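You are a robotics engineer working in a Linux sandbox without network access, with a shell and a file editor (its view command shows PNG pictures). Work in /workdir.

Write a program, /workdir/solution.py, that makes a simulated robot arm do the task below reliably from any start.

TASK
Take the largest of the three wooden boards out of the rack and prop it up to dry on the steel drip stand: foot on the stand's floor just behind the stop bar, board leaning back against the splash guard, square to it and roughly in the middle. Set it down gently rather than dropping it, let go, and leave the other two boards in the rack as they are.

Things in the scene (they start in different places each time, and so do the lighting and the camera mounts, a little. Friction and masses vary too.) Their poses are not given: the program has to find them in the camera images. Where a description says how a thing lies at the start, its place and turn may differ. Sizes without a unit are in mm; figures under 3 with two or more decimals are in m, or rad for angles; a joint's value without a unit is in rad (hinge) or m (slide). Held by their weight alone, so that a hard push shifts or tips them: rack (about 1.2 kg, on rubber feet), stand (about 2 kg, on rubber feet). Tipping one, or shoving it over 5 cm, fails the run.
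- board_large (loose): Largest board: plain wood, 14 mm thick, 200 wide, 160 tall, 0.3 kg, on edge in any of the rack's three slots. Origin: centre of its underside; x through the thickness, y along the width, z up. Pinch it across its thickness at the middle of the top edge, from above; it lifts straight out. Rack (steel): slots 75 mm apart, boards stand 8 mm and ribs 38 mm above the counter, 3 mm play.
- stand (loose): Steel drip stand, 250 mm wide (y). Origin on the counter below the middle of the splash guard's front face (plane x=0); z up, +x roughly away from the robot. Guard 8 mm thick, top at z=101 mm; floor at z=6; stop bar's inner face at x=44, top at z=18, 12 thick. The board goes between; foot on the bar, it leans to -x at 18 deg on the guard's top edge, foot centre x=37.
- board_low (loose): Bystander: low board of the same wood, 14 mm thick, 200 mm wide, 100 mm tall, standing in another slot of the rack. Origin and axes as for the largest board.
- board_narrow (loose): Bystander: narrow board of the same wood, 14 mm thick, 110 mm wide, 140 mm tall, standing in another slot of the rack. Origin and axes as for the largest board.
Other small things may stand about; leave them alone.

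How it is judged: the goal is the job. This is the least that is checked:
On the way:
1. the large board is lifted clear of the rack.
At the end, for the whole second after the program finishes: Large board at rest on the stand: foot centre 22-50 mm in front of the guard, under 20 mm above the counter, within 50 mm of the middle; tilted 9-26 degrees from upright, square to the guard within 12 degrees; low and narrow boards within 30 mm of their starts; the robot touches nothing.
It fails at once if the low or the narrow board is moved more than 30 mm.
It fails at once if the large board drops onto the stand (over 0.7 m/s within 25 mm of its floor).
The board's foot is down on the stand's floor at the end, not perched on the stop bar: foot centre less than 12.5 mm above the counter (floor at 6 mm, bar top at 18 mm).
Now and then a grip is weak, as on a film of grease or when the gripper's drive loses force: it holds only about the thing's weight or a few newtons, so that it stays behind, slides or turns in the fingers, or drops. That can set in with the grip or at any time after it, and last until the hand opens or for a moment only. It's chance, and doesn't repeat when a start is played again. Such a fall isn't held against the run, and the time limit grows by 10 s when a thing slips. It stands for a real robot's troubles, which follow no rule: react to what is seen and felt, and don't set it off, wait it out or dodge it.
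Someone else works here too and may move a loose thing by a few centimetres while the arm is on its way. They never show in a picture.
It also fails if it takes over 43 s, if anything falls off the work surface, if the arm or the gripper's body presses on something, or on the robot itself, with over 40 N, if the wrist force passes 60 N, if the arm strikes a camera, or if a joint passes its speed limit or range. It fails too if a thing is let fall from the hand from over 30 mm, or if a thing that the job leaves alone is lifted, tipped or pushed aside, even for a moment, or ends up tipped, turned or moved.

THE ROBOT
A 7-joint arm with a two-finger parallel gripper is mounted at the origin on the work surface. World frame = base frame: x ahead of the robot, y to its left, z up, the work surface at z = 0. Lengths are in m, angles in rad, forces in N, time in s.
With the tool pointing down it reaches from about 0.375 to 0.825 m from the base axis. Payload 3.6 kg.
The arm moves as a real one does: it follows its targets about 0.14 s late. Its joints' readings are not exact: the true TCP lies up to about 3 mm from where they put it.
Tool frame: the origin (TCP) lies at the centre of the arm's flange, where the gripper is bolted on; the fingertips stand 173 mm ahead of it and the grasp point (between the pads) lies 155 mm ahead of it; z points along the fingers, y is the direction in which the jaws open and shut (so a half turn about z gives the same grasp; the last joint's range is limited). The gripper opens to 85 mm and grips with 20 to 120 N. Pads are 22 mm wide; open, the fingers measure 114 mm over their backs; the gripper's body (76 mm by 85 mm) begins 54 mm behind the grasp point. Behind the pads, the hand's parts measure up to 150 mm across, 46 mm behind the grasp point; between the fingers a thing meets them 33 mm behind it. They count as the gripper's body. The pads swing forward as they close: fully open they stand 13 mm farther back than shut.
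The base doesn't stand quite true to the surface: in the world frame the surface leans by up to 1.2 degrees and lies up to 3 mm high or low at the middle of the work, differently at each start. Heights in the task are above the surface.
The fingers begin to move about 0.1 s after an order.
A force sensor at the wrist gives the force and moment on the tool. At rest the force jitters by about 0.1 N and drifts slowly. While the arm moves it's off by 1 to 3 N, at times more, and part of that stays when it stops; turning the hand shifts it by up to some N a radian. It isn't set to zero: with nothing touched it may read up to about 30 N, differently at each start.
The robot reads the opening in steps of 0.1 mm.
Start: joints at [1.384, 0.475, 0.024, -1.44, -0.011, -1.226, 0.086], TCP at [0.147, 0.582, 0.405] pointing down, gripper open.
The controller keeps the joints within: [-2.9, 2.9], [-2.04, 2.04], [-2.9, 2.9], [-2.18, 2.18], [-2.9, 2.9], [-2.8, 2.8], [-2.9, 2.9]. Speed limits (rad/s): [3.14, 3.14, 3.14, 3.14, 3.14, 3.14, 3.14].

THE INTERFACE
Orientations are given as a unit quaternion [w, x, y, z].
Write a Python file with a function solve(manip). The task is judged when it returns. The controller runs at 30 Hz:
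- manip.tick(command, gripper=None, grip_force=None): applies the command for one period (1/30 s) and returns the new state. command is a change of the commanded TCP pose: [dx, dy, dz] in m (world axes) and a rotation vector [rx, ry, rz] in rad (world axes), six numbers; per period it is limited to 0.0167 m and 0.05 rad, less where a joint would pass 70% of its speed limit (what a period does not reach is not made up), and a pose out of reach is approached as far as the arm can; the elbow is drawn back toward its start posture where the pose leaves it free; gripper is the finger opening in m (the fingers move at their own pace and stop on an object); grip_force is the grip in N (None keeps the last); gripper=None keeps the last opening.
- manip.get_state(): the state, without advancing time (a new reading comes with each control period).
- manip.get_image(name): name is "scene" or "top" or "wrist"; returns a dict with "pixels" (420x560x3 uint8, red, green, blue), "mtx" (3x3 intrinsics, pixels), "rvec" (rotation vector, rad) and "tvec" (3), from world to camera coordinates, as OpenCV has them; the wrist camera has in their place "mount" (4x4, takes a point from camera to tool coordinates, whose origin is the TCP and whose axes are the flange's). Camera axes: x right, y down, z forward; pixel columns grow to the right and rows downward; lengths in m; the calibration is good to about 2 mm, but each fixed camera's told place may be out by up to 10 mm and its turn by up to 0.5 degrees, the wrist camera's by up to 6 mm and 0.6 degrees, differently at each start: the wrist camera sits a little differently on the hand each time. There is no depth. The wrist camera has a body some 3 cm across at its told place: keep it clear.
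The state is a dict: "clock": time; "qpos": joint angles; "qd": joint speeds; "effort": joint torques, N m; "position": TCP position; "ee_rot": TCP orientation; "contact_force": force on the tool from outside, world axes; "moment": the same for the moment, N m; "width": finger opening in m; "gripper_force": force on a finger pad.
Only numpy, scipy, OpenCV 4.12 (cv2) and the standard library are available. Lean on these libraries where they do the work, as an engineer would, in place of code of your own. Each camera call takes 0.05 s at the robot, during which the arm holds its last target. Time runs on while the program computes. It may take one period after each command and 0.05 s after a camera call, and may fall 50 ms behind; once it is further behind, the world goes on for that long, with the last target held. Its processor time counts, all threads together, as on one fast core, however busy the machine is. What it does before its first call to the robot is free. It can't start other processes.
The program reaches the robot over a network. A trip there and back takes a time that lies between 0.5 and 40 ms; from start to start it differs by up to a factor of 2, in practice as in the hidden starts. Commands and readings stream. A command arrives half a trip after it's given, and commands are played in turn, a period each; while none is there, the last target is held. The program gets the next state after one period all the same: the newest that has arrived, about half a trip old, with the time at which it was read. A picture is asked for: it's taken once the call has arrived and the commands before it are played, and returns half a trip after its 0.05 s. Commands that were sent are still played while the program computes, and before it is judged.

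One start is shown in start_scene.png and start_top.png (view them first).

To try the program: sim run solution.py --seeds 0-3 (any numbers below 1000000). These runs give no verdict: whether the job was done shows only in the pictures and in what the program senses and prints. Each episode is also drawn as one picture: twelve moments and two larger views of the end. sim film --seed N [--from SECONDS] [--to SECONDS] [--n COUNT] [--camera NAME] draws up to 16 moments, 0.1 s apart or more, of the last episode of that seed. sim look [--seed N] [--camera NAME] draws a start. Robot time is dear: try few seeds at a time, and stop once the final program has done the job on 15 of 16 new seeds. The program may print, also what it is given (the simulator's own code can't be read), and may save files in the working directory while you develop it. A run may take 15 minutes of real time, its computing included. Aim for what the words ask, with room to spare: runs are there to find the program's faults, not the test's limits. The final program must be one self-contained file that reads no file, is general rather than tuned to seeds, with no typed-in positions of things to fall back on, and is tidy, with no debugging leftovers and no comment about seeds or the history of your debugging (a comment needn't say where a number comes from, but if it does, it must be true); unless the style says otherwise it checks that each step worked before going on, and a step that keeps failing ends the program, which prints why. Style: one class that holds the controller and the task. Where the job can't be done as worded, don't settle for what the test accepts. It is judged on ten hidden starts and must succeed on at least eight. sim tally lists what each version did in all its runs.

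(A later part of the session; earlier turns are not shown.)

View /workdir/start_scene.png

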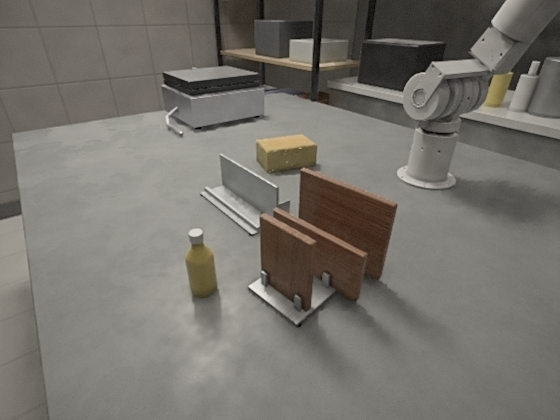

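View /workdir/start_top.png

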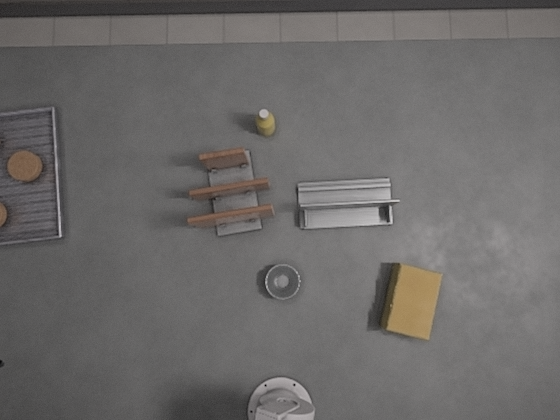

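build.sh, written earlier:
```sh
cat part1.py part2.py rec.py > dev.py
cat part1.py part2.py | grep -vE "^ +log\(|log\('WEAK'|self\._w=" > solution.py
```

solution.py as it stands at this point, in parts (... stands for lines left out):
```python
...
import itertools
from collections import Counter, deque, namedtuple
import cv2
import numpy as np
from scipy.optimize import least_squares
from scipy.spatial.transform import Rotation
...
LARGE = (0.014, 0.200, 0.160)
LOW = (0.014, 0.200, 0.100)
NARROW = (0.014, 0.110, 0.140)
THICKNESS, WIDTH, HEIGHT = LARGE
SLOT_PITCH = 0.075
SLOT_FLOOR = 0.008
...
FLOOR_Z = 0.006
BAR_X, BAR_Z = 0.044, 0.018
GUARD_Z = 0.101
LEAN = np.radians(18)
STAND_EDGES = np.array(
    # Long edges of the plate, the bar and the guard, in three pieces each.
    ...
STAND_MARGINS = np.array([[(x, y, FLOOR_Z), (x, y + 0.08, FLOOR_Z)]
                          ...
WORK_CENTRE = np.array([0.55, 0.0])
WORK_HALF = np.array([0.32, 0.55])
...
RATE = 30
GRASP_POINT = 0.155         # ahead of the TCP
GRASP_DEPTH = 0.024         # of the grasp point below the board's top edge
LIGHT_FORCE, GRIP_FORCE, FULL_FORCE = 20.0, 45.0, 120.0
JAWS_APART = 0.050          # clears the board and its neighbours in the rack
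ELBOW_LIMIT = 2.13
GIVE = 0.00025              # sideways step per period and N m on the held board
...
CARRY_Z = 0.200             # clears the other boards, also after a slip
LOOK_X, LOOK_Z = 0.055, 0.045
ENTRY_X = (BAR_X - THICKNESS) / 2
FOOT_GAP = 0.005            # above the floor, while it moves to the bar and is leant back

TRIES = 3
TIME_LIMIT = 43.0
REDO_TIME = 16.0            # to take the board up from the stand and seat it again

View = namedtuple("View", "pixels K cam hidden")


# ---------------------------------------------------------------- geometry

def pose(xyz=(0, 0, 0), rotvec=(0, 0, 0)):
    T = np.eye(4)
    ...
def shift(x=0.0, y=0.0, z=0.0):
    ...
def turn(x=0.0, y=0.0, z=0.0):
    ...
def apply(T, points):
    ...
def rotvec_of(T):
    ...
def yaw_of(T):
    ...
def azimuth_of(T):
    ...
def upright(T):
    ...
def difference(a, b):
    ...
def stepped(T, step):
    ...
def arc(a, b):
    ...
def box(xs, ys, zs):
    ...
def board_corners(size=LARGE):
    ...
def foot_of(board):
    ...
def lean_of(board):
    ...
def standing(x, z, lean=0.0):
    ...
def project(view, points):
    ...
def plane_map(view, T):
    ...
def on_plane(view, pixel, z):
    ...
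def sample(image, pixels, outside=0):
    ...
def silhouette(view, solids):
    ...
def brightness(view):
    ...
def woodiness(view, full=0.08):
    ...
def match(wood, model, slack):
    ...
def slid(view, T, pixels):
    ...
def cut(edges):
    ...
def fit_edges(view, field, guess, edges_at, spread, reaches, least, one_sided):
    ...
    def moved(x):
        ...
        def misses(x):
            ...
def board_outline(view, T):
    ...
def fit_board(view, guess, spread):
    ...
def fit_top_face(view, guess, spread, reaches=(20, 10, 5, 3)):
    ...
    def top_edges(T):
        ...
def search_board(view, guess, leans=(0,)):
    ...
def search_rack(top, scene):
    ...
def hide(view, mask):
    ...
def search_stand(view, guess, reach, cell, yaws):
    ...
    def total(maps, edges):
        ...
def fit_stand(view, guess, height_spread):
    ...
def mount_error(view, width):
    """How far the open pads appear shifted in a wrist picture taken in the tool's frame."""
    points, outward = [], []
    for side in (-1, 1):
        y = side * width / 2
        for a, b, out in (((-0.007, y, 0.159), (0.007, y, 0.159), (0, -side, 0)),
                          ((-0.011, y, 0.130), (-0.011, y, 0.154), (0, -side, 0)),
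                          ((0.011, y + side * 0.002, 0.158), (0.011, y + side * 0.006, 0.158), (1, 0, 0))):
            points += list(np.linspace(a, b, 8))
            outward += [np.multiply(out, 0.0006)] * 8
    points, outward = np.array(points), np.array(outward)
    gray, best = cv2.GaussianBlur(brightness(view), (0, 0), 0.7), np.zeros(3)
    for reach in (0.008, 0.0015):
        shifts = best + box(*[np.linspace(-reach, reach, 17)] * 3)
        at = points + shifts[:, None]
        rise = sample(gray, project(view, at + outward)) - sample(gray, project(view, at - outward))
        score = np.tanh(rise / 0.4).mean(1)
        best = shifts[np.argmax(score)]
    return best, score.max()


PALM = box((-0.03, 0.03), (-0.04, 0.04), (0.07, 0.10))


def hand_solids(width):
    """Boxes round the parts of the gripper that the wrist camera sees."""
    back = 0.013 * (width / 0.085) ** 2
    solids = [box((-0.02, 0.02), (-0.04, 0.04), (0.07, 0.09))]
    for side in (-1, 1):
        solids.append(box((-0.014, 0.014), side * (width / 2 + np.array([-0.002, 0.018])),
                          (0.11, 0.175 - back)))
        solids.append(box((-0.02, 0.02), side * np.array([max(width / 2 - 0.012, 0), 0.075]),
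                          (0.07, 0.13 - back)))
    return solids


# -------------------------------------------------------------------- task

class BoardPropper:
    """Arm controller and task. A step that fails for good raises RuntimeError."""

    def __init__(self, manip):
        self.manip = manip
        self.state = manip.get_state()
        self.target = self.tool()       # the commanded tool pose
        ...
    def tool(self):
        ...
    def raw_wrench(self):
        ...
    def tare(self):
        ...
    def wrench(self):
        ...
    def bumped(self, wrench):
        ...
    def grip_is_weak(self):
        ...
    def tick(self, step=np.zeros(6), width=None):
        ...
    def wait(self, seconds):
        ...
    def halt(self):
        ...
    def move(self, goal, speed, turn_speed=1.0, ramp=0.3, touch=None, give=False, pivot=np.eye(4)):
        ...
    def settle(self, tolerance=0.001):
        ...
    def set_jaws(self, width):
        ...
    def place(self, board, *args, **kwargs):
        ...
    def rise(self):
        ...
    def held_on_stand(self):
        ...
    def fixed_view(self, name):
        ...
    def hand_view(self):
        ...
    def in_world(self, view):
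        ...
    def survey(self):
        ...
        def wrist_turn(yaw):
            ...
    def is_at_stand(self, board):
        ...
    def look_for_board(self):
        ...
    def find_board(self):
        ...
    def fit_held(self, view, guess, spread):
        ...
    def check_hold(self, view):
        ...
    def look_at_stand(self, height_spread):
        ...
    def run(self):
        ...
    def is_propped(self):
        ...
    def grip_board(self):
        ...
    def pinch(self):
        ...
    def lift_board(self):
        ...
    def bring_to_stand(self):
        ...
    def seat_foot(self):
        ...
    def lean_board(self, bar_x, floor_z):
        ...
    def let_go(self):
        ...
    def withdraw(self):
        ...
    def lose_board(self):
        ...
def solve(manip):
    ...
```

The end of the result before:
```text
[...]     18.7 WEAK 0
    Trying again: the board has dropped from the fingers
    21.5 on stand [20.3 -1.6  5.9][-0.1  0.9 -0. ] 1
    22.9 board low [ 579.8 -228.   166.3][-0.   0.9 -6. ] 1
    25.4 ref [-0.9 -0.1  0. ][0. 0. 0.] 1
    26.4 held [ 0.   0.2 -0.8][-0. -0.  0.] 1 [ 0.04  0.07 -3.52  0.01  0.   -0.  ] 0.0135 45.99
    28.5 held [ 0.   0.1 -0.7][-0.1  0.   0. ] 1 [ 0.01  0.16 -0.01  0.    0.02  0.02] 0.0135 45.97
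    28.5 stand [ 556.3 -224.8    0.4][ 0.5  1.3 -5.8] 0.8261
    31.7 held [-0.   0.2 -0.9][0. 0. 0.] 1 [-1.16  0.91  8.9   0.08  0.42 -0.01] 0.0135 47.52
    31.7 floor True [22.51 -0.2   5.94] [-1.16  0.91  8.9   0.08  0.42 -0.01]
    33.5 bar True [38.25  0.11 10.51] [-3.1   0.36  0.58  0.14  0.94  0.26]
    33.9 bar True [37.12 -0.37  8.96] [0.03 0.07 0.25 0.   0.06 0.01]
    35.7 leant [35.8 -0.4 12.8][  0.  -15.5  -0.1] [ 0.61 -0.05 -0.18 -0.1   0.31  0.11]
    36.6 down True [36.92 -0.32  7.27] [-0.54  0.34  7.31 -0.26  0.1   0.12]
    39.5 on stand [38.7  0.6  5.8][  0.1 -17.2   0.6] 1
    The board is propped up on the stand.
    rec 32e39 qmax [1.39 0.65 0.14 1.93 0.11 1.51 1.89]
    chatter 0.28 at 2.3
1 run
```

```bash
cd /workdir; sed -i 's/^REDO_TIME = 16.0 /REDO_TIME = 19.0 /' part1.py; sh build.sh; cat solution.py
```

```text
"""Take the large board out of the rack and prop it up on the drip stand.

The fixed cameras give rough poses, the wrist camera (calibrated on the
fingertips) gives exact ones, and the last millimetres are found by touch.

Poses are 4x4 matrices. A board's frame lies at the middle of its top edge:
x through the thickness, y along the width, z up.
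"""
import itertools
from collections import Counter, deque, namedtuple

import cv2
import numpy as np
from scipy.optimize import least_squares
from scipy.spatial.transform import Rotation

# Boards (thickness, width, height) and rack.
LARGE = (0.014, 0.200, 0.160)
LOW = (0.014, 0.200, 0.100)
NARROW = (0.014, 0.110, 0.140)
THICKNESS, WIDTH, HEIGHT = LARGE
SLOT_PITCH = 0.075
SLOT_FLOOR = 0.008

# Stand, in its own frame.
FLOOR_Z = 0.006
BAR_X, BAR_Z = 0.044, 0.018
GUARD_Z = 0.101
LEAN = np.radians(18)
STAND_EDGES = np.array(
    # Long edges of the plate, the bar and the guard, in three pieces each.
    [[(x, y, z), (x, y + 0.08, z)]
     for x, z in ((-0.055, FLOOR_Z), (0.070, FLOOR_Z), (BAR_X, BAR_Z), (BAR_X + 0.012, BAR_Z),
                  (0.0, FLOOR_Z), (0.0, GUARD_Z), (-0.008, GUARD_Z))
     for y in (-0.12, -0.04, 0.04)]
    # Ends of the plate and tops of the two gussets behind the guard.
    + [[(x, y, FLOOR_Z), (x + 0.032, y, FLOOR_Z)]
       for y in (-0.125, 0.125) for x in (-0.054, 0.002, 0.036)]
    + [[(-0.050, y, 0.048), (-0.022, y, 0.048)] for y in (-0.112, -0.108, 0.108, 0.112)])
# Strips of bare counter in front of the plate and behind it.
STAND_MARGINS = np.array([[(x, y, FLOOR_Z), (x, y + 0.08, FLOOR_Z)]
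                          for x in (-0.111, -0.099, -0.087, -0.075, 0.084, 0.096, 0.108, 0.120)
                          for y in (-0.12, -0.04, 0.04)])

# The part of the counter that is searched: centre and half size.
WORK_CENTRE = np.array([0.55, 0.0])
WORK_HALF = np.array([0.32, 0.55])

# Hand and motion.
RATE = 30
GRASP_POINT = 0.155         # ahead of the TCP
GRASP_DEPTH = 0.024         # of the grasp point below the board's top edge
LIGHT_FORCE, GRIP_FORCE, FULL_FORCE = 20.0, 45.0, 120.0
JAWS_APART = 0.050          # clears the board and its neighbours in the rack
ELBOW_LIMIT = 2.13
GIVE = 0.00025              # sideways step per period and N m on the held board

# Places of the held board's rear bottom edge on its way into the stand.
CARRY_Z = 0.200             # clears the other boards, also after a slip
LOOK_X, LOOK_Z = 0.055, 0.045
ENTRY_X = (BAR_X - THICKNESS) / 2
FOOT_GAP = 0.005            # above the floor, while it moves to the bar and is leant back

TRIES = 3
TIME_LIMIT = 43.0
REDO_TIME = 19.0            # to take the board up from the stand and seat it again

View = namedtuple("View", "pixels K cam hidden")


# ---------------------------------------------------------------- geometry

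def pose(xyz=(0, 0, 0), rotvec=(0, 0, 0)):
    T = np.eye(4)
    T[:3, :3] = cv2.Rodrigues(np.array(rotvec, float))[0]
    T[:3, 3] = xyz
    return T


def shift(x=0.0, y=0.0, z=0.0):
    return pose((x, y, z))


def turn(x=0.0, y=0.0, z=0.0):
    return pose(rotvec=(x, y, z))


def apply(T, points):
    return np.asarray(points) @ T[:3, :3].T + T[:3, 3]


def rotvec_of(T):
    return Rotation.from_matrix(T[:3, :3]).as_rotvec()


def yaw_of(T):
    return np.arctan2(-T[0, 1], T[1, 1])


def azimuth_of(T):
    return np.arctan2(T[1, 3], T[0, 3])


def upright(T):
    return pose(T[:3, 3], (0, 0, yaw_of(T)))


def difference(a, b):
    """The step from pose a to pose b: translation and rotation vector, world axes."""
    return np.r_[b[:3, 3] - a[:3, 3], rotvec_of(b[:3, :3] @ a[:3, :3].T)]


def stepped(T, step):
    out = pose(T[:3, 3] + step[:3], step[3:])
    out[:3, :3] = out[:3, :3] @ T[:3, :3]
    return out


def arc(a, b):
    """A path s -> pose from a to b that swings round the robot's base."""
    start, end = azimuth_of(a), azimuth_of(b)
    a = turn(z=-start) @ a
    step = difference(a, turn(z=-end) @ b)
    return lambda s: turn(z=start + s * (end - start)) @ stepped(a, s * step)


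def box(xs, ys, zs):
    return np.array(list(itertools.product(xs, ys, zs)))


def board_corners(size=LARGE):
    t, w, h = size
    return box((-t / 2, t / 2), (-w / 2, w / 2), (-h, 0))


def foot_of(board):
    return apply(board, (0, 0, -HEIGHT))


def lean_of(board):
    """How far the board's top is tipped toward -x of the frame it is given in."""
    return np.arctan2(-board[0, 2], board[2, 2])


def standing(x, z, lean=0.0):
    """The board in the stand's frame, by the place of its rear bottom edge."""
    return shift(x, 0, z) @ turn(y=-lean) @ shift(THICKNESS / 2, 0, HEIGHT)


# ------------------------------------------------------------------ vision

def project(view, points):
    q = apply(view.cam, points) @ view.K.T
    return q[..., :2] / q[..., 2:]


def plane_map(view, T):
    """Homography from the plane z = 0 of frame T to the picture."""
    return view.K @ (view.cam @ T)[:3][:, [0, 1, 3]]


def on_plane(view, pixel, z):
    p = np.linalg.solve(plane_map(view, shift(z=z)), [*pixel, 1])
    return p[:2] / p[2]


def sample(image, pixels, outside=0):
    at = pixels.reshape(len(pixels), -1, 2).astype(np.float32)
    values = cv2.remap(image, at, None, cv2.INTER_LINEAR, borderValue=outside)
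    return values.reshape(pixels.shape[:-1])


def silhouette(view, solids):
    mask = np.zeros(view.pixels.shape[:2], np.uint8)
    for corners in solids:
        hull = cv2.convexHull(np.round(16 * project(view, corners)).astype(np.int32))
        cv2.fillConvexPoly(mask, hull, 1, shift=4)
    return mask


def brightness(view):
    return np.log(cv2.cvtColor(view.pixels, cv2.COLOR_RGB2GRAY).astype(np.float32) + 20)


def woodiness(view, full=0.08):
    """Per pixel, from 0 (grey or yellow) to 1 (red-brown, of redness `full` or more)."""
    r, g, b = cv2.split(view.pixels.astype(np.float32) + 6)
    red, yellow = (r - g) / (r + g), (g - b) / (g + b)
    for tint in (red, yellow):
        tint -= np.clip(np.median(tint[::8, ::8]), -0.03, 0.03)
    return np.clip((red - 0.02) / (full - 0.02), 0, 1) * (yellow < 1.8 * red + 0.02)


def match(wood, model, slack):
    """Slide a silhouette over the wood picture: best correlation and its shift."""
    x, y, w, h = cv2.boundingRect(model)
    if w == 0:
        return 0.0, np.zeros(2)
    rim = 6
    w, h = w + 2 * rim, h + 2 * rim
    template = np.pad(model, rim, "edge")[y:y + h, x:x + w].astype(np.float32)
    window = np.pad(wood, rim + slack, "edge")[y:y + h + 2 * slack, x:x + w + 2 * slack]
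    _, best, _, at = cv2.minMaxLoc(cv2.matchTemplate(window, template, cv2.TM_CCOEFF_NORMED))
    return best, np.array(at) - slack


def slid(view, T, pixels):
    """Pose T moved level, so that its picture shifts by so many pixels."""
    xy = on_plane(view, project(view, T[:3, 3]) + pixels, T[2, 3])
    return shift(*(xy - T[:2, 3])) @ T


def cut(edges):
    """Cut edges into pieces of about 15 mm; short edges still get three."""
    pieces = []
    for a, b in edges:
        points = np.linspace(a, b, max(3, round(np.linalg.norm(b - a) / 0.015)) + 1)
        pieces += zip(points[:-1], points[1:])
    return np.array(pieces)


def fit_edges(view, field, guess, edges_at, spread, reaches, least, one_sided):
    """Move a model until its edges lie on steps in the picture `field`.

    `spread` is the guess's uncertainty along and about its own axes, `reaches`
    the search distance in pixels of each pass, `least` the weakest step used.
    Returns the pose and the share of the visible edges that agree with it.
    """
    spread = np.asarray(spread)
    free = spread > 0

    def moved(x):
        step = np.zeros(6)
        step[free] = x[1:] * spread[free]
        return guess @ pose(step[:3], step[3:])

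    x = np.zeros(1 + free.sum())    # x[0]: how far colour bleeds over the outline
    for reach in reaches:
        pieces = cut(edges_at(moved(x)))
        ends = project(view, apply(moved(x), pieces))
        along = ends[:, 1] - ends[:, 0]
        length = np.linalg.norm(along, axis=1)
        normal = along[:, ::-1] * (1, -1) / (length[:, None] + 1e-9)
        offsets = np.arange(-reach - 1, reach + 1.1, 0.5)
        at = (ends.mean(1)[:, None, None]
              + offsets[:, None, None] * normal[:, None, None]
              + np.linspace(-0.3, 0.3, 5)[:, None] * along[:, None, None])
        profile = sample(field, at).mean(2)
        blocked = sample(view.hidden, at, outside=1).any(2)
        drop = profile[:, :-4] - profile[:, 4:]
        drop = (drop if one_sided else np.abs(drop)) * ~(blocked[:, :-4] | blocked[:, 4:])
        offsets = offsets[2:-2]
        peak = np.argmax(drop * (1 - 0.5 * (offsets / reach) ** 2), axis=1)
        visible = ~blocked[:, len(offsets) // 2 + 2] & (length > 1.5)
        used = visible & (drop[np.arange(len(peak)), peak] > least)
        if used.sum() < 5:
            return guess, 0.0
        points, normal = pieces.mean(1)[used], normal[used]
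        found = project(view, apply(moved(x), points)) + offsets[peak[used], None] * normal

        def misses(x):
            gap = project(view, apply(moved(x), points)) - found
            return (gap * normal).sum(1) + 0.5 * x[0] * one_sided

        x = least_squares(lambda x: np.r_[misses(x), 0.5 * x], x, loss="soft_l1",
                          f_scale=max(0.5, reach / 8), max_nfev=10, ftol=1e-3).x
    return moved(x), np.sum(np.abs(misses(x)) < 1.6) / visible.sum()


def board_outline(view, T):
    """The large board's edges that bound its picture, in its own frame."""
    corners = board_corners()
    pixels = project(view, apply(T, corners)).astype(np.float32)
    ring = corners[cv2.convexHull(pixels, returnPoints=False).ravel()]
    return np.stack([ring, np.roll(ring, -1, axis=0)], axis=1)


def fit_board(view, guess, spread):
    """Fit the large board's whole outline, seen at an angle."""
    return fit_edges(view, woodiness(view, 0.13), guess, lambda T: board_outline(view, T),
                     spread, (20, 10, 5, 3), 0.1, True)


def fit_top_face(view, guess, spread, reaches=(20, 10, 5, 3)):
    """Fit the board seen edge-on. Only the top's edges count: the sides may show no colour."""
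    def top_edges(T):
        edges = board_outline(view, T)
        return edges[(edges[..., 2] == 0).all(1)]

    red, _, blue = cv2.split(view.pixels.astype(np.float32))
    return fit_edges(view, (red - blue) / 60, guess, top_edges, spread, reaches, 0.08, True)


def search_board(view, guess, leans=(0,)):
    """The board's pose in a wrist picture, from a guess some centimetres out."""
    wood, found = woodiness(view), []
    for yaw, lean in itertools.product(np.radians(np.arange(-12, 13, 2)), leans):
        T = guess @ shift(z=-HEIGHT) @ turn(z=yaw) @ turn(y=-lean) @ shift(z=HEIGHT)
        score, pixels = match(wood, silhouette(view, [apply(T, board_corners())]), 70)
        found.append((score, slid(view, T, pixels)))
    return max(found, key=lambda f: f[0])[1]


def search_rack(top, scene):
    """Try the six orders of the boards in the rack: large board's pose and score."""
    area = box(*np.c_[WORK_CENTRE - WORK_HALF, WORK_CENTRE + WORK_HALF], [0.1])
    wood, scene_wood = woodiness(top) * silhouette(top, [area]), woodiness(scene)
    rows, columns = np.nonzero(wood > 0.5)
    if len(rows) < 100:
        return None, 0.0
    middle = np.median([columns, rows], axis=1)
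    smooth = cv2.GaussianBlur(wood, (0, 0), 1.5)
    gradient = cv2.Sobel(smooth, -1, 1, 0) + 1j * cv2.Sobel(smooth, -1, 0, 1)
    across = np.angle(np.sum(gradient ** 2)) / 2
    centre = on_plane(top, middle, 0.1)
    dx, dy = on_plane(top, middle + (np.cos(across), np.sin(across)), 0.1) - centre
    results = []
    for order in itertools.permutations((LARGE, LOW, NARROW)):
        slots = [shift((i - 1) * SLOT_PITCH, 0, SLOT_FLOOR + size[2] - 0.1)
                 for i, size in enumerate(order)]
        solids = np.array([apply(T, board_corners(size)) for T, size in zip(slots, order)])
        rack, found = shift(*centre, 0.1), []
        for yaw in np.arctan(dy / dx) + np.radians([0, -3, 3, -6, 6, -9, 9]):
            rack = pose(rack[:3, 3], (0, 0, yaw))
            score, pixels = match(wood, silhouette(top, apply(rack, solids)), 22)
            rack = slid(top, rack, pixels)
            found.append((score, rack))
        score, rack = max(found, key=lambda f: f[0])
        score += match(scene_wood, silhouette(scene, apply(rack, solids)), 16)[0]
        results.append((rack @ slots[order.index(LARGE)], score / 2))
    return max(results, key=lambda r: r[1])


def hide(view, mask):
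    return view._replace(hidden=view.hidden | cv2.dilate(mask, np.ones((7, 7), np.uint8)))


def search_stand(view, guess, reach, cell, yaws):
    """Score the stand's model over a grid of level poses: the best pose and score.

    The score is the mean contrast of the edges that aren't hidden, less where
    few of them are left or where edges run through the margins.
    """
    layers = np.dstack([brightness(view), (view.hidden == 0).astype(np.float32)])
    nx, ny = (np.asarray(reach) / cell).astype(int)
    rim = int(0.135 / cell)
    grid = np.array([[cell, 0, -(nx + rim) * cell], [0, cell, -(ny + rim) * cell], [0, 0, 1]])
    size = (2 * (nx + rim) + 1, 2 * (ny + rim) + 1)

    def total(maps, edges):
        centres = np.round(edges.mean(1)[:, :2] / cell).astype(int) + rim
        return sum(maps[j:j + 2 * ny + 1, i:i + 2 * nx + 1] for i, j in centres)

    heights, lengthwise = STAND_EDGES[:, 0, 2], STAND_EDGES[:, 0, 0] == STAND_EDGES[:, 1, 0]
    found = []
    for yaw in yaws:
        T = guess @ turn(z=yaw)
        contrast = seen = clutter = 0
        for z, along_y in sorted(set(zip(heights, lengthwise))):
            edges = STAND_EDGES[(heights == z) & (lengthwise == along_y)]
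            gray, clear = cv2.split(cv2.warpPerspective(
                layers, plane_map(view, T @ shift(z=z)) @ grid, size,
                flags=cv2.WARP_INVERSE_MAP | cv2.INTER_LINEAR))
            clear = cv2.erode(clear, None)
            step = cv2.Sobel(gray, -1, int(along_y), int(not along_y), scale=1.5)
            n = round(np.linalg.norm(edges[0, 1] - edges[0, 0]) / cell) | 1
            strip = (1, n) if along_y else (n, 1)
            step = np.abs(cv2.blur(np.clip(step, -1, 1) * clear, strip))
            contrast, seen = contrast + total(step, edges), seen + total(cv2.blur(clear, strip), edges)
            if along_y and z == FLOOR_Z:
                clutter = total(cv2.dilate(step, np.ones((1, int(0.012 / cell) | 1))), STAND_MARGINS)
        _, best, _, (i, j) = cv2.minMaxLoc(contrast / (seen + 10) - 0.015 * clutter)
        found.append((T @ shift((i - nx) * cell, (j - ny) * cell), best))
    return max(found, key=lambda f: f[1])


def fit_stand(view, guess, height_spread):
    """The stand's pose in a wrist picture, from a guess some centimetres out."""
    rough, _ = search_stand(view, guess, (0.06, 0.06), 0.002, np.radians(np.arange(-12, 13)))
    return fit_edges(view, brightness(view), rough, lambda T: STAND_EDGES,
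< truncated lines 381-505 >
...d and the measured pose."""
        goal = self.target
        for i in range(RATE):
            error = difference(self.tool(), goal)
            if i > 1 and np.linalg.norm(error[:3]) < tolerance and np.linalg.norm(error[3:]) < 0.005:
                break
            self.tick(0.08 * error)
        self.target = goal

    def set_jaws(self, width):
        """Order an opening and wait until the fingers stand still."""
        self.squeeze = LIGHT_FORCE
        self.tick(width=width)
        self.wait(0.2)
        for _ in range(RATE):
            before = self.state["width"]
            self.wait(2 / RATE)
            if abs(self.state["width"] - before) < 0.0003:
                break

    def place(self, board, *args, **kwargs):
        """Move the held board to a pose in the stand's frame."""
        return self.move(self.stand @ board @ np.linalg.inv(self.held), *args,
                         pivot=self.held @ shift(z=-HEIGHT), **kwargs)

    def rise(self):
        """Take the held board straight up to carrying height."""
        self.move(shift(z=CARRY_Z - foot_of(self.held_on_stand())[2]) @ self.target, 0.2)

    def held_on_stand(self):
        """The held board's measured pose in the stand's frame."""
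        return np.linalg.inv(self.stand) @ self.tool() @ self.held

    # ---- cameras

    def fixed_view(self, name):
        image = self.manip.get_image(name)
        return View(image["pixels"], image["mtx"], pose(image["tvec"], image["rvec"]),
                    np.zeros(image["pixels"].shape[:2], np.uint8))

    def hand_view(self):
        """A wrist picture in the tool's frame."""
        image = self.manip.get_image("wrist")
        self.tick()
        view = View(image["pixels"], image["mtx"],
                    np.linalg.inv(image["mount"]) @ self.mount_fix, None)
        return view._replace(hidden=silhouette(view, hand_solids(self.state["width"])))

    def in_world(self, view):
        return view._replace(cam=view.cam @ np.linalg.inv(self.tool()))

    def survey(self):
        """Calibrate the wrist camera, find board and stand roughly and plan the grasp."""
        for _ in range(TRIES):
            error, score = mount_error(self.hand_view(), self.state["width"])
            if score > 0.35:
                self.mount_fix = shift(*error)
                break
        else:
            raise RuntimeError("the fingertips can't be made out in the wrist picture")
        for _ in range(TRIES):
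            top = self.fixed_view("top")
            self.board, board_score = search_rack(top, self.fixed_view("scene"))
            self.stand, stand_score = search_stand(
                hide(top, (woodiness(top) > 0.5).astype(np.uint8)), shift(*WORK_CENTRE), WORK_HALF - (0, 0.1), 0.003,
                np.radians(np.arange(-39, 40, 3)))
            if board_score > 0.5 and stand_score > 0.25:
                break
        else:
            raise RuntimeError("the fixed cameras don't find the rack or the stand")

        # Of the two equal grasps, take the far one only if the last joint needs it.
        # Leaning the board over costs that joint some 12 degrees more at the stand.
        def wrist_turn(yaw):
            return max(abs(yaw + yaw_of(self.board) - azimuth_of(self.board)),
                       abs(yaw + yaw_of(self.stand) - azimuth_of(self.stand)) + np.radians(12))

        yaw = np.pi / 2
        if wrist_turn(yaw) > max(np.radians(150), wrist_turn(-yaw)):
            yaw = -yaw
        self.grasp = shift(z=GRASP_POINT - GRASP_DEPTH) @ turn(z=yaw) @ turn(x=np.pi)

    def is_at_stand(self, board):
        x, y, _ = foot_of(np.linalg.inv(self.stand) @ board)
        return -0.01 < x < 0.09 and abs(y) < 0.08

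    def look_for_board(self):
        """Look from above for the board near where it last stood: its pose, or None."""
        if self.is_at_stand(self.board):
            self.move(self.stand @ standing(0.075, 0.14) @ self.grasp @ shift(-0.04), 0.3)
            self.settle(0.003)
            view = self.in_world(self.hand_view())
            guess = search_board(view, self.stand @ standing(BAR_X - THICKNESS, FLOOR_Z),
                                 leans=np.radians([0, 9, 18, 27]))
            board, agree = fit_board(view, guess, (0.01, 0.01, 0.0005, 0.003, 0.1, 0.05))
            return board if agree > 0.7 else None
        # The offset puts the camera in the board's plane, with both ends in view.
        self.move(self.board @ self.grasp @ shift(-0.015, 0.011, -0.135), 0.45, 1.2, 0.5)
        self.settle(0.003)
        view = self.in_world(self.hand_view())
        board, agree = fit_top_face(view, search_board(view, self.board),
                                    (0.01, 0.01, 0.01, 0.01, 0, 0.05))
        right_height = abs(board[2, 3] - SLOT_FLOOR - HEIGHT) < 0.025
        return upright(board) if agree > 0.8 and right_height else None

    def find_board(self):
        board = self.look_for_board()
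        if board is None:
            if not self.is_at_stand(self.board):
                board, score = search_rack(self.fixed_view("top"), self.fixed_view("scene"))
                if score > 0.7:
                    self.board = board
            raise RuntimeError("the large board isn't seen standing where it can be pinched")
        self.board = board

    def fit_held(self, view, guess, spread):
        view = view._replace(hidden=silhouette(view, [PALM]))
        held, agree = fit_top_face(view, guess, spread, (4, 3))
        return (held, agree) if agree > 0.95 else fit_top_face(view, guess, spread)

    def check_hold(self, view):
        """Measure how the board sits in the fingers. True if it has slipped."""
        held, agree = self.fit_held(view, self.held, (0, 0.001, 0.015, 0.04, 0, 0))
        change = np.linalg.inv(self.held) @ held
        slide, tip = np.linalg.norm(change[:3, 3]), abs(rotvec_of(change)[0])
        if agree < 0.8 or (slide < 0.005 and tip < 0.05):
            return False
        print(f"The board has slipped in the fingers: {1000 * slide:.0f} mm, "
              f"{np.degrees(tip):.0f} degrees.")
        self.held = held if tip > 0.04 else self.held @ shift(*change[:3, 3])
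        self.deadline = TIME_LIMIT + 10
        return True

    def look_at_stand(self, height_spread):
        view = self.hand_view()
        self.check_hold(view)
        view = hide(view, silhouette(view, [apply(self.held, board_corners())]))
        stand, agree = fit_stand(self.in_world(view), self.stand, height_spread)
        if agree < 0.6 or abs(stand[2, 3]) > 0.022:
            self.rise()
            raise RuntimeError("the wrist camera doesn't find the stand")
        self.stand = upright(stand)

    # ---- task

    def run(self):
        self.survey()
        failures = Counter()
        while True:
            try:
                if self.held is None:
                    self.find_board()
                    if self.is_propped():
                        print("The board is propped up on the stand.")
                        return
                    if self.is_at_stand(self.board):
                        if self.state["clock"] + REDO_TIME > self.deadline:
                            break
                    self.grip_board()
                    self.lift_board()
                self.bring_to_stand()
                self.lean_board(*self.seat_foot())
                self.let_go()
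            except RuntimeError as setback:
                reason = str(setback)
                failures[reason] += 1
                if failures[reason] >= TRIES or self.state["clock"] > self.deadline:
                    raise
                print("Trying again:", reason)
        raise RuntimeError("the board sits badly on the stand and no time is left to reseat it")

    def is_propped(self):
        board = np.linalg.inv(self.stand) @ self.board
        x, y, z = foot_of(board)
        return (0.027 < x < 0.045 and abs(y) < 0.040 and z < BAR_Z
                and abs(lean_of(board) - LEAN) < np.radians(6)
                and abs(yaw_of(board)) < np.radians(7))

    def grip_board(self):
        self.tick(width=JAWS_APART)
        for _ in range(TRIES):
            # A last look with the fingertips just above the board, in case it was moved.
            self.move(self.board @ self.grasp @ shift(z=-0.060), 0.25)
            self.settle()
            view = self.in_world(self.hand_view())
            board, agree = fit_top_face(view, search_board(view, self.board),
                                        (0.01, 0.01, 0, 0, 0, 0.05))
            if agree < 0.7:
                raise RuntimeError("the board isn't under the fingers")
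            moved = np.linalg.norm(board[:3, 3] - self.board[:3, 3])
            self.board = board
            if moved < 0.006:
                break
        else:
            raise RuntimeError("the board doesn't stay in one place")
        self.tare()
        if self.move(self.board @ self.grasp, 0.07, touch=self.bumped):
            self.withdraw()
            raise RuntimeError("the fingers hit something on the way down")
        self.settle()
        self.tare()
        self.pinch()

    def pinch(self):
        """Close lightly, then squeeze; open and close again if the squeeze stays weak."""
        for _ in range(TRIES):
            self.set_jaws(0.0)
            if abs(self.state["width"] - THICKNESS) > 0.004:
                self.withdraw()
                raise RuntimeError("the fingers didn't close on the board")
            self.squeeze = GRIP_FORCE
            self.move(self.target, 0.05, ramp=0.1, give=True)
            if not self.grip_is_weak():
                break
            print("The grip is weak; gripping again.")
            self.set_jaws(JAWS_APART)
        else:
            self.withdraw()
            raise RuntimeError("the grip stays weak")
        held, agree = self.fit_held(self.hand_view(), np.linalg.inv(self.grasp),
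                                    (0.001, 0.005, 0, 0, 0, 0.01))
        if agree < 0.7:
            self.withdraw()
            raise RuntimeError("the board isn't seen between the fingers")
        self.held = held

    def lift_board(self):
        """Lift a little, and go on only if the board has come along."""
        stuck = self.move(shift(z=0.016) @ self.target, 0.05, give=True,
                          touch=lambda w: w[2] < -12.0)
        if self.check_hold(self.hand_view()) or self.grip_is_weak() or stuck:
            gap = (self.tool() @ self.held)[2, 3] - self.board[2, 3]
            self.move(shift(z=-max(gap, 0)) @ self.target, 0.03, give=True,
                      touch=lambda w: w[2] > 3.0)
            self.withdraw()
            raise RuntimeError("the board doesn't come along firmly with the hand")
        if not self.is_at_stand(self.board):
            self.move(shift(z=CARRY_Z - SLOT_FLOOR - 0.016) @ self.target, 0.22, ramp=0.6,
                      give=True)

    def bring_to_stand(self):
        """Hold the board upright over the stop bar, and find the stand from there."""
        board = self.held_on_stand()
        x, _, z = foot_of(board)
        if z > GUARD_Z:
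            self.place(standing(LOOK_X, CARRY_Z), 0.4, 1.0, 0.6)
            self.settle(0.003)
            self.look_at_stand(0.005)
        else:
            self.move(shift(z=max(LOOK_Z - z, 0)) @ self.target, 0.08)
        self.tare()
        if self.place(standing(LOOK_X, LOOK_Z), 0.12, 0.5, 0.5, touch=self.bumped):
            self.rise()
            raise RuntimeError("the board hit something above the stand")
        self.settle()
        self.look_at_stand(0)
        if foot_of(self.held_on_stand())[2] < BAR_Z + 0.012:
            raise RuntimeError("the board has slid down too far to pass over the bar")

    def seat_foot(self):
        """Lower the foot between guard and bar. Returns the bar's x and floor's z, as felt."""
        self.tare()
        if self.place(standing(ENTRY_X, BAR_Z + 0.012), 0.08, touch=self.bumped):
            raise RuntimeError("the board hit the stand on its way in")
        felt = self.place(standing(ENTRY_X, FLOOR_Z + 0.009), 0.03, ramp=0.1,
                          touch=lambda w: w[2] > 5.0)
        if not felt:
            self.tare()
            felt = self.place(standing(ENTRY_X, FLOOR_Z - 0.015), 0.012, ramp=0.1,
                              touch=lambda w: w[2] > 3.0)
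        self.check_hold(self.hand_view())
        if not felt:
            raise RuntimeError("the stand's floor isn't felt")
        floor_z = foot_of(self.held_on_stand())[2]

        # Meeting the bar's side also proves that the foot isn't on top of the bar.
        along, z = self.stand[:3, 1], floor_z + FOOT_GAP
        self.place(standing(ENTRY_X + 0.002, z), 0.03, ramp=0.1)
        felt = self.place(standing(BAR_X - THICKNESS + 0.013, z), 0.016, ramp=0.1,
                          touch=lambda w: w[3:] @ along > 0.7)
        if felt:
            self.move(shift(*-0.008 * self.stand[:3, 0]) @ self.target, 0.01, ramp=0.1,
                      touch=lambda w: w[3:] @ along < 0.3)
        bar_x = foot_of(self.held_on_stand())[0] + THICKNESS / 2
        if not felt or bar_x < BAR_X - 0.010:
            raise RuntimeError("the stop bar isn't felt where it should be")
        return bar_x, floor_z

    def lean_board(self, bar_x, floor_z):
        """Tip the board back to just short of the guard and stand its foot on the floor."""
        leaning = standing(bar_x - THICKNESS - 0.001, floor_z + FOOT_GAP, LEAN - np.radians(2.5))
        self.place(leaning, 0.1, 0.25, ramp=0.5,
                   touch=lambda w: self.bumped(w) or abs(self.state["qpos"][3]) > ELBOW_LIMIT)
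        if lean_of(self.held_on_stand()) < np.radians(10):
            raise RuntimeError("the board can't be leant back")
        felt = self.move(shift(z=-0.014) @ self.target, 0.010, ramp=0.1, touch=lambda w: w[2] > 3.0)
        if not felt:
            raise RuntimeError("the leaning board's foot doesn't reach the floor")

    def let_go(self):
        self.board = self.tool() @ self.held
        self.withdraw()

    def withdraw(self):
        """Open the hand and draw it off the board."""
        self.held = None
        self.set_jaws(JAWS_APART)
        self.move(self.target @ shift(z=-0.065), 0.15)

    def lose_board(self):
        """The fingers have closed on nothing: note where the board may have come down."""
        fallen, self.held = self.tool() @ self.held, None
        self.deadline = TIME_LIMIT + 10
        self.halt()
        if self.is_at_stand(fallen):
            self.board = self.stand @ standing(BAR_X - THICKNESS, FLOOR_Z, LEAN)
        self.move(shift(z=max(0.45 - self.target[2, 3], 0)) @ self.target, 0.2)
        self.set_jaws(JAWS_APART)
        raise RuntimeError("the board has dropped from the fingers")


def solve(manip):
    try:
        BoardPropper(manip).run()
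    except RuntimeError as reason:
        print("Stopped:", reason)
```

```bash
cd /workdir; python3 - <<'E'
s=open('part1.py').read()
s=s.replace('View = namedtuple(','# A picture with its intrinsics, its frame-to-camera pose and a mask of pixels to ignore.\nView = namedtuple(')
s=s.replace('''            contrast, seen = contrast + total(step, edges), seen + total(cv2.blur(clear, strip), edges)
            if along_y and z == FLOOR_Z:
                clutter = total(cv2.dilate(step, np.ones((1, int(0.012 / cell) | 1))), STAND_MARGINS)
''','''            contrast += total(step, edges)
            seen += total(cv2.blur(clear, strip), edges)
            if along_y and z == FLOOR_Z:
                widened = cv2.dilate(step, np.ones((1, int(0.012 / cell) | 1)))
                clutter = total(widened, STAND_MARGINS)
''')
s=s.replace('''    Returns the pose and the share''','''    With `one_sided`, only steps that fall from the inside outward count.
    Returns the pose and the share''')
s=s.replace('''        y = side * width / 2
        for a, b, out in (((-0.007, y, 0.159), (0.007, y, 0.159), (0, -side, 0)),
                          ((-0.011, y, 0.130), (-0.011, y, 0.154), (0, -side, 0)),
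                          ((0.011, y + side * 0.002, 0.158), (0.011, y + side * 0.006, 0.158), (1, 0, 0))):
''','''        y, y1, y2 = side * (width / 2 + np.array([0, 0.002, 0.006]))
        for a, b, out in (((-0.007, y, 0.159), (0.007, y, 0.159), (0, -side, 0)),
                          ((-0.011, y, 0.130), (-0.011, y, 0.154), (0, -side, 0)),
                          ((0.011, y1, 0.158), (0.011, y2, 0.158), (1, 0, 0))):
''')
s=s.replace("def hide(view, mask):\n",'def hide(view, mask):\n    """The view with a mask, and a small rim round it, added to its hidden pixels."""\n')
s=s.replace("ELBOW_LIMIT = 2.13\n","ELBOW_LIMIT = 2.13          # a little inside the fourth joint's range\n")
open('part1.py','w').write(s)
s=open('part2.py').read()
s=s.replace('''PALM = box((-0.03, 0.03), (-0.04, 0.04), (0.07, 0.10))


''','')
s=s.replace('''        view = view._replace(hidden=silhouette(view, [PALM]))
''','''        """Fit the board in the fingers; look farther afield only if a close fit fails."""
        palm = box((-0.03, 0.03), (-0.04, 0.04), (0.07, 0.10))
        view = view._replace(hidden=silhouette(view, [palm]))
''')
s=s.replace('''                hide(top, (woodiness(top) > 0.5).astype(np.uint8)), shift(*WORK_CENTRE), WORK_HALF - (0, 0.1), 0.003,
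                np.radians''','''                hide(top, (woodiness(top) > 0.5).astype(np.uint8)), shift(*WORK_CENTRE),
                WORK_HALF - (0, 0.1), 0.003, np.radians''')
s=s.replace('''        board = self.held_on_stand()
        x, _, z = foot_of(board)
''','''        z = foot_of(self.held_on_stand())[2]
''')
s=s.replace('''                    if self.is_at_stand(self.board):
                        if self.state["clock"] + REDO_TIME > self.deadline:
                            break
''','''                    late = self.state["clock"] + REDO_TIME > self.deadline
                    if late and self.is_at_stand(self.board):
                        break
''')
s=s.replace('''                        print("The board is propped up on the stand.")
''','''                        self.report()
''')
s=s.replace('''    def grip_board(self):''','''    def report(self):
        board = np.linalg.inv(self.stand) @ self.board
        x, y, _ = 1000 * foot_of(board)
        print(f"Propped up: foot {x:.0f} mm from the guard, {abs(y):.0f} mm off the middle, "
              f"leaning {np.degrees(lean_of(board)):.0f} degrees.")

    def grip_board(self):''')
s=s.replace('''    def run(self):
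''','''    def run(self):
        """Look, pick, set down and look again, until the board is seen standing right."""
''')
s=s.replace("A step that fails for good raises RuntimeError.","A step that fails raises RuntimeError; `run` retries it.")
s=s.replace('''            if i > 1 and np.linalg.norm(error[:3]) < tolerance and np.linalg.norm(error[3:]) < 0.005:
''','''            distance, angle = np.linalg.norm(error.reshape(2, 3), axis=1)
            if i > 1 and distance < tolerance and angle < 0.005:
''')
open('part2.py','w').write(s)
E
sh build.sh; awk 'length>102{print FILENAME": "FNR}' solution.py; grep -n "log(\|_w\b" solution.py; sim run solution.py --seeds 100-107
```

```text
183:    return np.log(cv2.cvtColor(view.pixels, cv2.COLOR_RGB2GRAY).astype(np.float32) + 20)
seed 100: ran (26.03 s, 0.58 s of it while the program computed)
  peaks (forces smoothed over 0.04 s; joint_speed as a share of its limit): {'wrist_N': 10.44, 'joint_speed': 0.41}
  printed:
    Propped up: foot 38 mm from the guard, 2 mm off the middle, leaning 18 degrees.
seed 101: ran (27.26 s, 0.53 s of it while the program computed)
  peaks (forces smoothed over 0.04 s; joint_speed as a share of its limit): {'wrist_N': 7.73, 'joint_speed': 0.4}
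  printed:
    Propped up: foot 38 mm from the guard, 3 mm off the middle, leaning 19 degrees.
seed 102: ran (27.04 s, 0.58 s of it while the program computed)
  peaks (forces smoothed over 0.04 s; joint_speed as a share of its limit): {'wrist_N': 10.64, 'joint_speed': 0.46}; upsets: ['stand was moved 26 mm at 13.5 s']
  printed:
    Propped up: foot 36 mm from the guard, 0 mm off the middle, leaning 18 degrees.
seed 103: ran (29.27 s, 0.57 s of it while the program computed)
  peaks (forces smoothed over 0.04 s; joint_speed as a share of its limit): {'wrist_N': 9.47, 'joint_speed': 0.35}; upsets: ['stand was moved 18 mm at 15.5 s']
  printed:
    Propped up: foot 40 mm from the guard, 3 mm off the middle, leaning 19 degrees.
seed 104: ran (27.22 s, 0.66 s of it while the program computed)
  peaks (forces smoothed over 0.04 s; joint_speed as a share of its limit): {'wrist_N': 11.68, 'joint_speed': 0.4}
  printed:
    Propped up: foot 39 mm from the guard, 0 mm off the middle, leaning 18 degrees.
seed 105: ran (27.06 s, 0.59 s of it while the program computed)
  peaks (forces smoothed over 0.04 s; joint_speed as a share of its limit): {'wrist_N': 8.65, 'joint_speed': 0.44}; upsets: ['stand was moved 29 mm at 13.7 s']
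  printed:
    Propped up: foot 38 mm from the guard, 1 mm off the middle, leaning 18 degrees.
seed 106: stopped at 22.94 s: joint 7 passed its speed limit (22.94 s, 0.7 s of it while the program computed)
  peaks (forces smoothed over 0.04 s; joint_speed as a share of its limit): {'wrist_N': 10.27, 'joint_speed': 1.11}
seed 107: ran (27.92 s, 0.52 s of it while the program computed)
  peaks (forces smoothed over 0.04 s; joint_speed as a share of its limit): {'wrist_N': 9.59, 'joint_speed': 0.31}
  printed:
    Propped up: foot 39 mm from the guard, 4 mm off the middle, leaning 18 degrees.
seed 100 drawn, picture: /workdir/pics/film_49_100.png
seed 101 drawn, picture: /workdir/pics/film_49_101.png
seed 102 drawn, picture: /workdir/pics/film_49_102.png
seed 103 drawn, picture: /workdir/pics/film_49_103.png
seed 104 drawn, picture: /workdir/pics/film_49_104.png
seed 105 drawn, picture: /workdir/pics/film_49_105.png
seed 106 drawn, picture: /workdir/pics/film_49_106.png
seed 107 drawn, picture: /workdir/pics/film_49_107.png
8 run
```

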